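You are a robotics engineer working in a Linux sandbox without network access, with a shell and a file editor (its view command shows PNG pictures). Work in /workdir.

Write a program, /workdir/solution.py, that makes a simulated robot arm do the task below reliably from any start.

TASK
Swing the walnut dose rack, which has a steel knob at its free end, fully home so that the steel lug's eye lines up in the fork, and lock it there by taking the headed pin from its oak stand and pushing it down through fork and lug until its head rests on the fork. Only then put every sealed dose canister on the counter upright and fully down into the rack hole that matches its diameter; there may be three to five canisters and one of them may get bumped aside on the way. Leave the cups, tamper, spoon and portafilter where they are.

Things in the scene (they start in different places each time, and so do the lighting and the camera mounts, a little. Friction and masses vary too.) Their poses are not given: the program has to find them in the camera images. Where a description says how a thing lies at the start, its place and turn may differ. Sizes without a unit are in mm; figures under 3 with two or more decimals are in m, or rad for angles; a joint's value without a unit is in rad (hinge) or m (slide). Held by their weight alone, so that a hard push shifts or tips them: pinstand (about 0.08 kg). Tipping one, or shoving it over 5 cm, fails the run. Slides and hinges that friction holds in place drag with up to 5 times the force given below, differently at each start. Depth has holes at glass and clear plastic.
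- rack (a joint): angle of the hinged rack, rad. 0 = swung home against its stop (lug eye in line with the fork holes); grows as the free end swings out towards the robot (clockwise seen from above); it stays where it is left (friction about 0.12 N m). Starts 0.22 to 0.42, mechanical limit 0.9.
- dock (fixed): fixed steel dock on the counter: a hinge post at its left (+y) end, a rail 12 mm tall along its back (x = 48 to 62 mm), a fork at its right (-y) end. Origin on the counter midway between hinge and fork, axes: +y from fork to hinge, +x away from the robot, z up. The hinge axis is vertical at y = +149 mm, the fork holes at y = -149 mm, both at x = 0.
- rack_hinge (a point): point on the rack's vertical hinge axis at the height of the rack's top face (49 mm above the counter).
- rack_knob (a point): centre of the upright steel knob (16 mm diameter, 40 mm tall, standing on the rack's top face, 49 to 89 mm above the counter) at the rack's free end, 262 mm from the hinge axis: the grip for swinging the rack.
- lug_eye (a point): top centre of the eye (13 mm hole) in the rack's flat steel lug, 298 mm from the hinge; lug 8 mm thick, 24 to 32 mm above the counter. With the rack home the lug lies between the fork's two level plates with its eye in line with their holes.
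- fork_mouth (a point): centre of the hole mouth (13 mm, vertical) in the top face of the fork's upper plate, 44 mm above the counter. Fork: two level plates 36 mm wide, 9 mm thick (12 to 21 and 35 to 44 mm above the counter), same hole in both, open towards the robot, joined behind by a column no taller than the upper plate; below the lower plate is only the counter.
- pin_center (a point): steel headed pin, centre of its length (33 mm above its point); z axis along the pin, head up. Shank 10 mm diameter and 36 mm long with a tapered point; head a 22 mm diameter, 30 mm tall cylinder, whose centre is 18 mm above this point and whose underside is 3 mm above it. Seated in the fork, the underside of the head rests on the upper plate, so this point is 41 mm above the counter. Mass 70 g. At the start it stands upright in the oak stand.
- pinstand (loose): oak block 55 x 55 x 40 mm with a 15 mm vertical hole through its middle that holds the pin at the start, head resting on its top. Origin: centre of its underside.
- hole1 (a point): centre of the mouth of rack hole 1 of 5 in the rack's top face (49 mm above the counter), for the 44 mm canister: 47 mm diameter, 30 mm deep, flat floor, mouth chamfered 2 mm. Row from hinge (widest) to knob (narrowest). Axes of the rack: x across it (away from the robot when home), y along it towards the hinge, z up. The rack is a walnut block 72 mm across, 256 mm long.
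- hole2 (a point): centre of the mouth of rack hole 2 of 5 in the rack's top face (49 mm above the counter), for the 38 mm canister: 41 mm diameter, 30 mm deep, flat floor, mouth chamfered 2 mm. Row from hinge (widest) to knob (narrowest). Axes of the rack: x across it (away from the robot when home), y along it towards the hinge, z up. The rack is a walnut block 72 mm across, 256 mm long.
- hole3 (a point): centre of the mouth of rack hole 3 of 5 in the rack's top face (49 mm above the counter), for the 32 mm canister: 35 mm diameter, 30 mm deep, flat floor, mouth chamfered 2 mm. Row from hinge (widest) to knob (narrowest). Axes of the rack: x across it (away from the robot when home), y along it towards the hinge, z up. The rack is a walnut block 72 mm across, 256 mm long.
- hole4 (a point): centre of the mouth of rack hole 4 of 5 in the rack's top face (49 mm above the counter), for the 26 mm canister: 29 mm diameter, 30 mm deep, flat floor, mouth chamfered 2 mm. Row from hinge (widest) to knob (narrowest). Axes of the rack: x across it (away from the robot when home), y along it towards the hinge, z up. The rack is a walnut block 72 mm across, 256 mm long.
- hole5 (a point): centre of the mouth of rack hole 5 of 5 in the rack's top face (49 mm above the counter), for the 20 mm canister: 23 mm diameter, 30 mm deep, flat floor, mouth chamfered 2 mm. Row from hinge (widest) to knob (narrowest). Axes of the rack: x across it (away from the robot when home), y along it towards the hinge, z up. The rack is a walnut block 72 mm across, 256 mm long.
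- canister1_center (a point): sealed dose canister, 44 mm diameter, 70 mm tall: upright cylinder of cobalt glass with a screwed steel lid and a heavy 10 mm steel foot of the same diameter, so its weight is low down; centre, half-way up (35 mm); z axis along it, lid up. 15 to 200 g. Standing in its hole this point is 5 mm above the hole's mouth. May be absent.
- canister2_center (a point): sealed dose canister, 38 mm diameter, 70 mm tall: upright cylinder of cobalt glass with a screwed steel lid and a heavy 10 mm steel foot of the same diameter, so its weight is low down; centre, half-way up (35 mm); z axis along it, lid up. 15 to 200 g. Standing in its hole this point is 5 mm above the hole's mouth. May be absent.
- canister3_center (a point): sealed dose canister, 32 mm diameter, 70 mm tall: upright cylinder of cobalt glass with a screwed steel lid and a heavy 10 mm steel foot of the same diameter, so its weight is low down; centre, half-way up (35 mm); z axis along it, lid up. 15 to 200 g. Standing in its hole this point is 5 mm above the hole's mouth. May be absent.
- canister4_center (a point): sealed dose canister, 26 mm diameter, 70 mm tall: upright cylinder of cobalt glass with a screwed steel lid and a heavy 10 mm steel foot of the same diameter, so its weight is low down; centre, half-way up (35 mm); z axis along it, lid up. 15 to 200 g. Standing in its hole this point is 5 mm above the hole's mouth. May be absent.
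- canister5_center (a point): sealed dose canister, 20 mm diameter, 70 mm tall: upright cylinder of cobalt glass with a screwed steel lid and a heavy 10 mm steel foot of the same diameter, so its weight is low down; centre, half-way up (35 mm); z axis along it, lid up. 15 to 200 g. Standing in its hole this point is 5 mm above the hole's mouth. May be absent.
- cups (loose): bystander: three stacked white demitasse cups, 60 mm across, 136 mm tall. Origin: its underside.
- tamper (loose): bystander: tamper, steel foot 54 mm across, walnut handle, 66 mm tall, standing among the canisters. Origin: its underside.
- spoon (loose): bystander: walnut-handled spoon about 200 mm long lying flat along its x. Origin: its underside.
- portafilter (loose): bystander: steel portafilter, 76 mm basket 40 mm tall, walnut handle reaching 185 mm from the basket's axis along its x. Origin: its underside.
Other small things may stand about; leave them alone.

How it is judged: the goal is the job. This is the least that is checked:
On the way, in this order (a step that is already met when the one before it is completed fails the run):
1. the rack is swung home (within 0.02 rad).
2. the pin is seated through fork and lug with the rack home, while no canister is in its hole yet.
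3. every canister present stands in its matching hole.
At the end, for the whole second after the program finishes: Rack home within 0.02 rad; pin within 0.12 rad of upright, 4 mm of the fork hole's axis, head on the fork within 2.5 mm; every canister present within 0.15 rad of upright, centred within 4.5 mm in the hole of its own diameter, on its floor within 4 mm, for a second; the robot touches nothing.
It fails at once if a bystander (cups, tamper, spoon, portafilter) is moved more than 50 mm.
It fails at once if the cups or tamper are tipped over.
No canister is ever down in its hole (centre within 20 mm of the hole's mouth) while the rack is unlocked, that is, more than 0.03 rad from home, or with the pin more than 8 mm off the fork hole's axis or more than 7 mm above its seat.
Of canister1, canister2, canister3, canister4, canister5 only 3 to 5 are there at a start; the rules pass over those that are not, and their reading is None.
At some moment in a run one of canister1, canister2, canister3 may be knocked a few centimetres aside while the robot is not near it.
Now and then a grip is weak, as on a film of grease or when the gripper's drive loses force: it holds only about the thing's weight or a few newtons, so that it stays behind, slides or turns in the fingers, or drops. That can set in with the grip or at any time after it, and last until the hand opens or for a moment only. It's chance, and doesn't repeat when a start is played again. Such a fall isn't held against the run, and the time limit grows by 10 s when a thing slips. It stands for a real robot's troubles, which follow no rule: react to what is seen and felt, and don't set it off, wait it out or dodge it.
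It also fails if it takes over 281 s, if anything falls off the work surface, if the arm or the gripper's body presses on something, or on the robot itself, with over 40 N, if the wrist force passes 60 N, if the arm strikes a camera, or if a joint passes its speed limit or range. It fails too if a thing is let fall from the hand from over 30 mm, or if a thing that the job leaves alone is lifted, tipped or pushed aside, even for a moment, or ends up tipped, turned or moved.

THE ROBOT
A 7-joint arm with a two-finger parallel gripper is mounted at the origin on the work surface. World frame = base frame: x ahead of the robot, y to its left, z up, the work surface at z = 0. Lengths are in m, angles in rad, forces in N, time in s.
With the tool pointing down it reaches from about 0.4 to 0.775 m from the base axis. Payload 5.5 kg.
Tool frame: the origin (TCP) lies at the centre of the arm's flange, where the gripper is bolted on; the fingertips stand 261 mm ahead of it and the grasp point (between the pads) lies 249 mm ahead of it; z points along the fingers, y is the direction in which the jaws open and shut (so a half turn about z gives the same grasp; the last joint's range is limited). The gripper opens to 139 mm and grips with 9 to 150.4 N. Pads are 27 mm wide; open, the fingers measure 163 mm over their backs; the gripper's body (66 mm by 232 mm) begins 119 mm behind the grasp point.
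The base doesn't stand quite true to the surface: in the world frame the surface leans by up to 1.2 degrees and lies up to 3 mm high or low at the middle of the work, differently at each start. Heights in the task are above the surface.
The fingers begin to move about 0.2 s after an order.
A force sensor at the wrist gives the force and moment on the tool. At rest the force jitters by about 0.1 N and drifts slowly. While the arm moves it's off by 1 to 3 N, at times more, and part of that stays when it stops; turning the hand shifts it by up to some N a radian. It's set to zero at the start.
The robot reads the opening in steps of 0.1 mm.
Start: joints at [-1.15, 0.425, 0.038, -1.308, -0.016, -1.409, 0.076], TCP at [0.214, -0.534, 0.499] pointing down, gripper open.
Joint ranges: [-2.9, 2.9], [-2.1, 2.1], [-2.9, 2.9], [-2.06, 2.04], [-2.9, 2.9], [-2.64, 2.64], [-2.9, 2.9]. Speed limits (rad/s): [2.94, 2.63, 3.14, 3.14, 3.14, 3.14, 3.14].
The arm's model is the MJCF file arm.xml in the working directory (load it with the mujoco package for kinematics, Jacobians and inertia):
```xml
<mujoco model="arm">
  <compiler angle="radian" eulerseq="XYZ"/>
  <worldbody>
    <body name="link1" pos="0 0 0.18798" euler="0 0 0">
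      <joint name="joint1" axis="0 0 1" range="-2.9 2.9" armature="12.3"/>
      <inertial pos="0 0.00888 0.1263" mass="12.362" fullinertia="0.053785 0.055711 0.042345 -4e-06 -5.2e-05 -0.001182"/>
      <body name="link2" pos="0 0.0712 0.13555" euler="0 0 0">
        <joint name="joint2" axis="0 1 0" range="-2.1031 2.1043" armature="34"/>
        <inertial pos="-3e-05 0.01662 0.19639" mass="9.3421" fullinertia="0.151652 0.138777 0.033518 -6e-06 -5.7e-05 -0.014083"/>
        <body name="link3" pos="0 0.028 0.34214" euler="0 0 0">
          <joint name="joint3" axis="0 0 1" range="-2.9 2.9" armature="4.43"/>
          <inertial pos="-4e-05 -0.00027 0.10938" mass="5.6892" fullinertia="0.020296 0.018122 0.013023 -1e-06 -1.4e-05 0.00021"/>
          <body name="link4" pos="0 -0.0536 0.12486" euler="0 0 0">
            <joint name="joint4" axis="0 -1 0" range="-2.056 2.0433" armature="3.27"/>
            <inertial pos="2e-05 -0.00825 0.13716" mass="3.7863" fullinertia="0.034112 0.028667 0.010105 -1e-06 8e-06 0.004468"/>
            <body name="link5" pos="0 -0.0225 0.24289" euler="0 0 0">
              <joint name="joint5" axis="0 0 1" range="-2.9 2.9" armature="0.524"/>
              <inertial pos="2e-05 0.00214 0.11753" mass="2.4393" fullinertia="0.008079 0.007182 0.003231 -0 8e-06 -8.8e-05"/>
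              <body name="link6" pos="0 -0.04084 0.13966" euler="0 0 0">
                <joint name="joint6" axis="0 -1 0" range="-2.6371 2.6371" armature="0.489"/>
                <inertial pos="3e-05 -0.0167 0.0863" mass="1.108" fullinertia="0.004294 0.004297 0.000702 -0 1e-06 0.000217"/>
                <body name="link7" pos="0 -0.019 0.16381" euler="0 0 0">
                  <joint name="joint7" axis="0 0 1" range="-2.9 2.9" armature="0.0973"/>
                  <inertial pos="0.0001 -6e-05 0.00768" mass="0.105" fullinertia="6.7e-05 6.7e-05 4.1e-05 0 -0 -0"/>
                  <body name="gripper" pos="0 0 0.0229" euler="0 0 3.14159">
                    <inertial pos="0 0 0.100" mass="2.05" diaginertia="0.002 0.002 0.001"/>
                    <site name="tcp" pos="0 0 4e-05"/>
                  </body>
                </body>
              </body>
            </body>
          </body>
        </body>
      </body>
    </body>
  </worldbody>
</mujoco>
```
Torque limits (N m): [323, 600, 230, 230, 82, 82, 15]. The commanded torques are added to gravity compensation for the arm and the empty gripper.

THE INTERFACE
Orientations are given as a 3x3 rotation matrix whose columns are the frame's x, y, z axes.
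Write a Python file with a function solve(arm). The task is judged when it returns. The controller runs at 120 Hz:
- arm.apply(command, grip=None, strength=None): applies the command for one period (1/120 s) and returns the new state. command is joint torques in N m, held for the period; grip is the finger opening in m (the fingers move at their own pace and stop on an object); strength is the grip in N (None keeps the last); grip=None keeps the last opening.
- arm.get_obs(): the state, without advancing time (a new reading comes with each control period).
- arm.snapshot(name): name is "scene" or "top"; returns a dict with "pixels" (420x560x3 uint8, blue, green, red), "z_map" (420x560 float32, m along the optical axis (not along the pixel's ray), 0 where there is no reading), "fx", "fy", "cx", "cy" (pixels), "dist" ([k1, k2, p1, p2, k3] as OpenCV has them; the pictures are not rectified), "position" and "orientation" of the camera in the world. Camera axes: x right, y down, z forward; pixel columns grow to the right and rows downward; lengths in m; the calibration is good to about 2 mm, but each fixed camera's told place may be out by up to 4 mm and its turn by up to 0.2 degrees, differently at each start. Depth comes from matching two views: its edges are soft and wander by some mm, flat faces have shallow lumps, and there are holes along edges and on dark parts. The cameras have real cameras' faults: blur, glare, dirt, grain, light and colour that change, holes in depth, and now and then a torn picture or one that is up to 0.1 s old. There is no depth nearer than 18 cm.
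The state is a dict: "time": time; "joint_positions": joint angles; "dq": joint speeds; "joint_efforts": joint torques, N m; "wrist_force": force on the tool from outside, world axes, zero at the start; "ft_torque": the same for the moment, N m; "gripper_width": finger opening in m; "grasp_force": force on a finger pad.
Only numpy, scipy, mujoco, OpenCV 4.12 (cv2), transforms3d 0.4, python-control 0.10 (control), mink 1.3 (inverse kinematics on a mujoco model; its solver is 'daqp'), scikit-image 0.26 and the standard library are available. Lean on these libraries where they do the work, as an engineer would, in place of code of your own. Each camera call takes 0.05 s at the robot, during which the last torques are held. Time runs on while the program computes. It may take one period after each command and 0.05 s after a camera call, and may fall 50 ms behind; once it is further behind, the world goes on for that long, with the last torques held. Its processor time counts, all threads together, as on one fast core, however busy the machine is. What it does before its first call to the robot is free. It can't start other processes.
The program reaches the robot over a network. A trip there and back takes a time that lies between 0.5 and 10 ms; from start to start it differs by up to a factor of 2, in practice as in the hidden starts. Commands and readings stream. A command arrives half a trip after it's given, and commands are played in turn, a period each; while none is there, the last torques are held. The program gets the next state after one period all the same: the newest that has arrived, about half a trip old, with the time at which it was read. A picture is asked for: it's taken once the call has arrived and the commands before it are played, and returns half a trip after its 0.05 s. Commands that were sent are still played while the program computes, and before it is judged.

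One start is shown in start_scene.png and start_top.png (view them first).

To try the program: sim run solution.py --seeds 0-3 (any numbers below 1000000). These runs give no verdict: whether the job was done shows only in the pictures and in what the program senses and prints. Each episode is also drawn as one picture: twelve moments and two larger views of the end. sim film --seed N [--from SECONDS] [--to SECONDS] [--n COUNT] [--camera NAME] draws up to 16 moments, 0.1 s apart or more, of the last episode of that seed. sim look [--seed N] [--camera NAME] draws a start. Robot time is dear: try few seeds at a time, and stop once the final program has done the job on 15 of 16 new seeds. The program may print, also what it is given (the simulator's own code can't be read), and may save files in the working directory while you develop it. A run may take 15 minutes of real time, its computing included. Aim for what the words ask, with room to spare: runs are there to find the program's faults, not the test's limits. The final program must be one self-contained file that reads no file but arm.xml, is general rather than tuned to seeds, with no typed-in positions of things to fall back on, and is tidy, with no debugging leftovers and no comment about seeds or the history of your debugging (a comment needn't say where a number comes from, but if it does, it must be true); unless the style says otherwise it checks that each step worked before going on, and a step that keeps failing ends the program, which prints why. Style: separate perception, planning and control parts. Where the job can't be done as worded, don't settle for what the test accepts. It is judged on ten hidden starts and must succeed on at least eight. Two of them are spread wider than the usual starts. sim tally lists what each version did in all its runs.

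View /workdir/start_scene.png

View /workdir/start_top.png

```bash
cd /workdir; ls -la; cat arm.xml | head -5; sim --help; sim run --help; sim look --help; sim film --help; nproc; python -V
```

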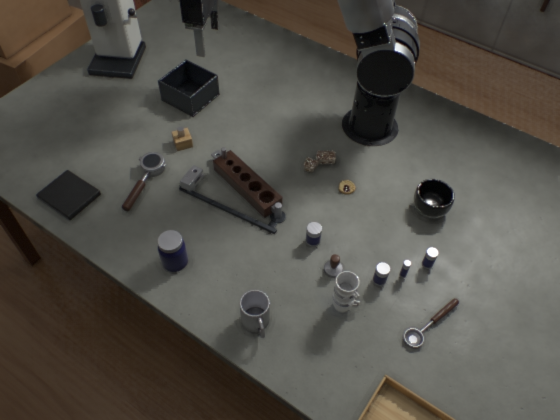

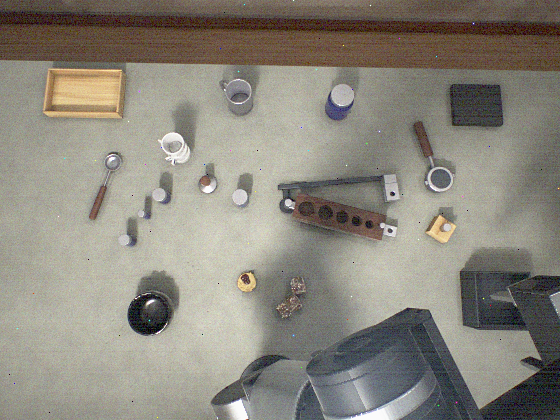

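```text
total 740
drwxr-xr-x  3 agent agent   4096 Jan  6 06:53 .
drwxr-xr-x 23 root  root    4096 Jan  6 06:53 ..
-rw-r--r--  1 agent agent   2418 Jan  1  1970 arm.xml
drwxr-xr-x  2 agent agent   4096 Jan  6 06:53 pics
-rw-r--r--  1 agent agent 238182 Jan  1  1970 start_scene.png
-rw-r--r--  1 agent agent 496607 Jan  1  1970 start_top.png
<mujoco model="arm">
  <compiler angle="radian" eulerseq="XYZ"/>
  <worldbody>
    <body name="link1" pos="0 0 0.18798" euler="0 0 0">
      <joint name="joint1" axis="0 0 1" range="-2.9 2.9" armature="12.3"/>
usage: sim [-h] {run,look,film,tally} ...

positional arguments:
  {run,look,film,tally}

options:
  -h, --help            show this help message and exit
usage: sim run [-h] [--seeds SEEDS] [--film] program

positional arguments:
  program

options:
  -h, --help     show this help message and exit
  --seeds SEEDS
  --film
usage: sim look [-h] [--seed SEED] [--camera CAMERA]

options:
  -h, --help       show this help message and exit
  --seed SEED
  --camera CAMERA
usage: sim film [-h] [--seed SEED] [--from START] [--to STOP] [--n N]
                [--camera CAMERA]

options:
  -h, --help       show this help message and exit
  --seed SEED
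  --from START
  --to STOP
  --n N
  --camera CAMERA
4
Python 3.13.15
```

```bash
cd /workdir; mkdir -p dev data; cat > dev/cap.py <<'E'
import numpy as np, pickle, time, os
def solve(arm):
    o=arm.get_obs(); print(o)
    q0=np.array(o['joint_positions'])
    out={'scene':[], 'top':[]}
    kp=np.array([800,1500,400,400,60,60,15.]);kd=np.array([100,200,40,40,5,5,1.])
    for i in range(6):
        for n in out:
            out[n].append(arm.snapshot(n))
            for k in range(6):
                o=arm.get_obs()
                arm.apply(kp*(q0-o['joint_positions'])-kd*np.array(o['dq']))
    print(o)
    for n in out:
        print({k:v for k,v in out[n][0].items() if k not in('pixels','z_map')})
    i=0
    while os.path.exists(f'/workdir/data/cap{i}.pkl'): i+=1
    pickle.dump(out,open(f'/workdir/data/cap{i}.pkl','wb'))
    print('saved',i)
E
time sim run dev/cap.py --seeds 0-2; ls pics data
```

```text
seed 0: ran (2.53 s)
  peaks (forces smoothed over 0.04 s; joint_speed as a share of its limit): {'wrist_N': 0.08, 'joint_speed': 0.0}
  printed:
    {'time': 0.0, 'joint_positions': array([-1.15039731,  0.4253891 ,  0.03767289, -1.30898114, -0.01553752,
           -1.40881098,  0.0764034 ]), 'dq': array([-1.88407499e-03, -7.81151511e-04, -1.55286685e-03, -6.10482877e-05,
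            8.84741918e-04,  2.88424875e-03,  2.86733215e-04]), 'joint_efforts': array([-4.12900515e-01, -6.10648835e+01, -3.09924854e+00,  2.58988347e+01,
           -1.87224118e+00,  5.87200740e-02,  4.96740212e-03]), 'wrist_force': array([0., 0., 0.]), 'ft_torque': array([-0.00164917, -0.00106674, -0.00248061]), 'grasp_force': 0.0, 'gripper_width': 0.138645}
    {'time': 1.225, 'joint_positions': array([-1.15039832,  0.42538731,  0.0376675 , -1.30898397, -0.01553963,
           -1.40880822,  0.07640433]), 'dq': array([ 1.03571068e-04,  1.68108896e-04, -2.73102258e-04,  5.93091394e-04,
            1.21665898e-03,  2.91193567e-05,  1.45023557e-03]), 'joint_efforts': array([-3.56881018e-01, -6.11247966e+01, -3.13303453e+00,  2.57629398e+01,
           -1.85498215e+00,  5.28202022e-02, -3.26964557e-03]), 'wrist_force': array([ 0.02362802, -0.04173311,  0.13139171]), 'ft_torque': array([-0.00273217, -0.00267449, -0.0050536 ]), 'grasp_force': 0.0, 'gripper_width': 0.138645}
    {'fx': 534.5316666666668, 'fy': 534.3800000000001, 'cx': 277.62166666666667, 'cy': 211.76333333333332, 'dist': array([0., 0., 0., 0., 0.]), 'position': array([1.31464469, 0.47940534, 1.35412417]), 'orientation': array([[-0.54038532,  0.68488947, -0.48878434],
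           [ 0.84127208,  0.45058798, -0.29871685],
           [ 0.01565232, -0.57262282, -0.81966952]])}
    {'fx': 428.39124999999996, 'fy': 428.39124999999996, 'cx': 276.79625000000004, 'cy': 189.97875, 'dist': array([0., 0., 0., 0., 0.]), 'position': array([ 0.32966414, -0.01729667,  1.20578194]), 'orientation': array([[-0.02465189, -0.97957265,  0.19957384],
           [-0.99961007,  0.02677246,  0.00793338],
           [-0.0131144 , -0.19930045, -0.97985067]])}
    saved 0
seed 1: ran (2.53 s)
  peaks (forces smoothed over 0.04 s; joint_speed as a share of its limit): {'wrist_N': 0.04, 'joint_speed': 0.0}
  printed:
    {'time': 0.0, 'joint_positions': array([-1.15040874,  0.42539371,  0.0376587 , -1.30898149, -0.01555691,
           -1.40880312,  0.07639886]), 'dq': array([-1.61041024e-03, -8.59639495e-05,  2.01780130e-03,  1.55788203e-03,
            1.11878747e-03,  1.46482337e-03,  8.21756425e-04]), 'joint_efforts': array([ 8.83966163e-01, -6.13608914e+01, -2.57485481e+00,  2.58510587e+01,
           -1.72187477e+00,  3.41215213e-02,  5.01732190e-03]), 'wrist_force': array([0., 0., 0.]), 'ft_torque': array([ 0.00244789, -0.00560067,  0.00165701]), 'grasp_force': 0.0, 'gripper_width': 0.138645}
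    {'time': 1.225, 'joint_positions': array([-1.15040796,  0.42539233,  0.03766041, -1.30898152, -0.01555707,
           -1.40880151,  0.07639956]), 'dq': array([-1.33071081e-03, -3.14005483e-04, -8.96919064e-04,  8.57731132e-06,
            5.02892819e-04,  1.24453843e-03,  4.82319232e-04]), 'joint_efforts': array([ 9.23083647e-01, -6.14782472e+01, -2.64240747e+00,  2.57518163e+01,
           -1.70838783e+00,  2.77677616e-02,  3.95232392e-03]), 'wrist_force': array([-0.06188269, -0.06511038, -0.05519191]), 'ft_torque': array([ 0.00295704, -0.00075856,  0.00123099]), 'grasp_force': 0.0, 'gripper_width': 0.138645}
    {'fx': 534.5316666666668, 'fy': 534.3800000000001, 'cx': 277.62166666666667, 'cy': 211.76333333333332, 'dist': array([0., 0., 0., 0., 0.]), 'position': array([1.33767123, 0.47388016, 1.29643088]), 'orientation': array([[-0.51490214,  0.68713924, -0.51255776],
           [ 0.85715138,  0.42170118, -0.29573575],
           [ 0.01293458, -0.59161456, -0.80611718]])}
    {'fx': 428.39124999999996, 'fy': 428.39124999999996, 'cx': 276.79625000000004, 'cy': 189.97875, 'dist': array([0., 0., 0., 0., 0.]), 'position': array([0.3345558 , 0.0072902 , 1.22951343]), 'orientation': array([[-0.04085184, -0.98067747,  0.19131866],
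           [-0.99914545,  0.04129969, -0.00164781],
           [-0.00628543, -0.19122248, -0.98152659]])}
    saved 2
seed 2: ran (2.53 s)
  peaks (forces smoothed over 0.04 s; joint_speed as a share of its limit): {'wrist_N': 0.04, 'joint_speed': 0.0}
  printed:
    {'time': 0.0, 'joint_positions': array([-1.15038883,  0.42539064,  0.03767465, -1.30898154, -0.01553491,
           -1.40880452,  0.07640044]), 'dq': array([ 0.00115435,  0.00066065,  0.00111886, -0.0014252 ,  0.00088835,
            0.00050716,  0.00024353]), 'joint_efforts': array([-7.15095749e-01, -6.10000104e+01, -3.23104412e+00,  2.59075306e+01,
           -1.90455129e+00,  6.52088538e-02, -9.44603750e-04]), 'wrist_force': array([0., 0., 0.]), 'ft_torque': array([ 0.00061649,  0.00321629, -0.00175171]), 'grasp_force': 0.0, 'gripper_width': 0.138645}
    {'time': 1.225, 'joint_positions': array([-1.15039329,  0.425389  ,  0.03767155, -1.30897913, -0.01553192,
           -1.4088062 ,  0.07640205]), 'dq': array([ 1.44513970e-04,  8.57775953e-04,  3.29954641e-04,  1.59916418e-03,
           -8.31671963e-05,  2.60979652e-04, -2.62494049e-04]), 'joint_efforts': array([-6.15202179e-01, -6.07152801e+01, -3.19948339e+00,  2.57122803e+01,
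           -1.88435706e+00,  7.03022753e-02,  8.10400221e-03]), 'wrist_force': array([-0.07221052,  0.02695664,  0.00674323]), 'ft_torque': array([-0.0044318 ,  0.00172108, -0.0023238 ]), 'grasp_force': 0.0, 'gripper_width': 0.138645}
    {'fx': 534.5316666666668, 'fy': 534.3800000000001, 'cx': 277.62166666666667, 'cy': 211.76333333333332, 'dist': array([0., 0., 0., 0., 0.]), 'position': array([1.32940107, 0.48041989, 1.34296638]), 'orientation': array([[-0.53056663,  0.69410237, -0.48653977],
           [ 0.84763285,  0.43161492, -0.30858889],
           [-0.00419445, -0.57613406, -0.81734445]])}
    {'fx': 428.39124999999996, 'fy': 428.39124999999996, 'cx': 276.79625000000004, 'cy': 189.97875, 'dist': array([0., 0., 0., 0., 0.]), 'position': array([0.31956965, 0.00681236, 1.22765461]), 'orientation': array([[-0.1077454 , -0.97264165,  0.20581337],
           [-0.99411451,  0.10775357, -0.01120263],
           [-0.01128098, -0.20580909, -0.97852714]])}
    saved 1
seed 0 drawn, picture: /workdir/pics/film_3_0.png
seed 1 drawn, picture: /workdir/pics/film_3_1.png
seed 2 drawn, picture: /workdir/pics/film_3_2.png
3 run
data:
cap0.pkl
cap1.pkl
cap2.pkl

pics:
film_3_0.png
film_3_1.png
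film_3_2.png

real	0m14.009s
user	0m0.035s
sys	0m0.012s
```

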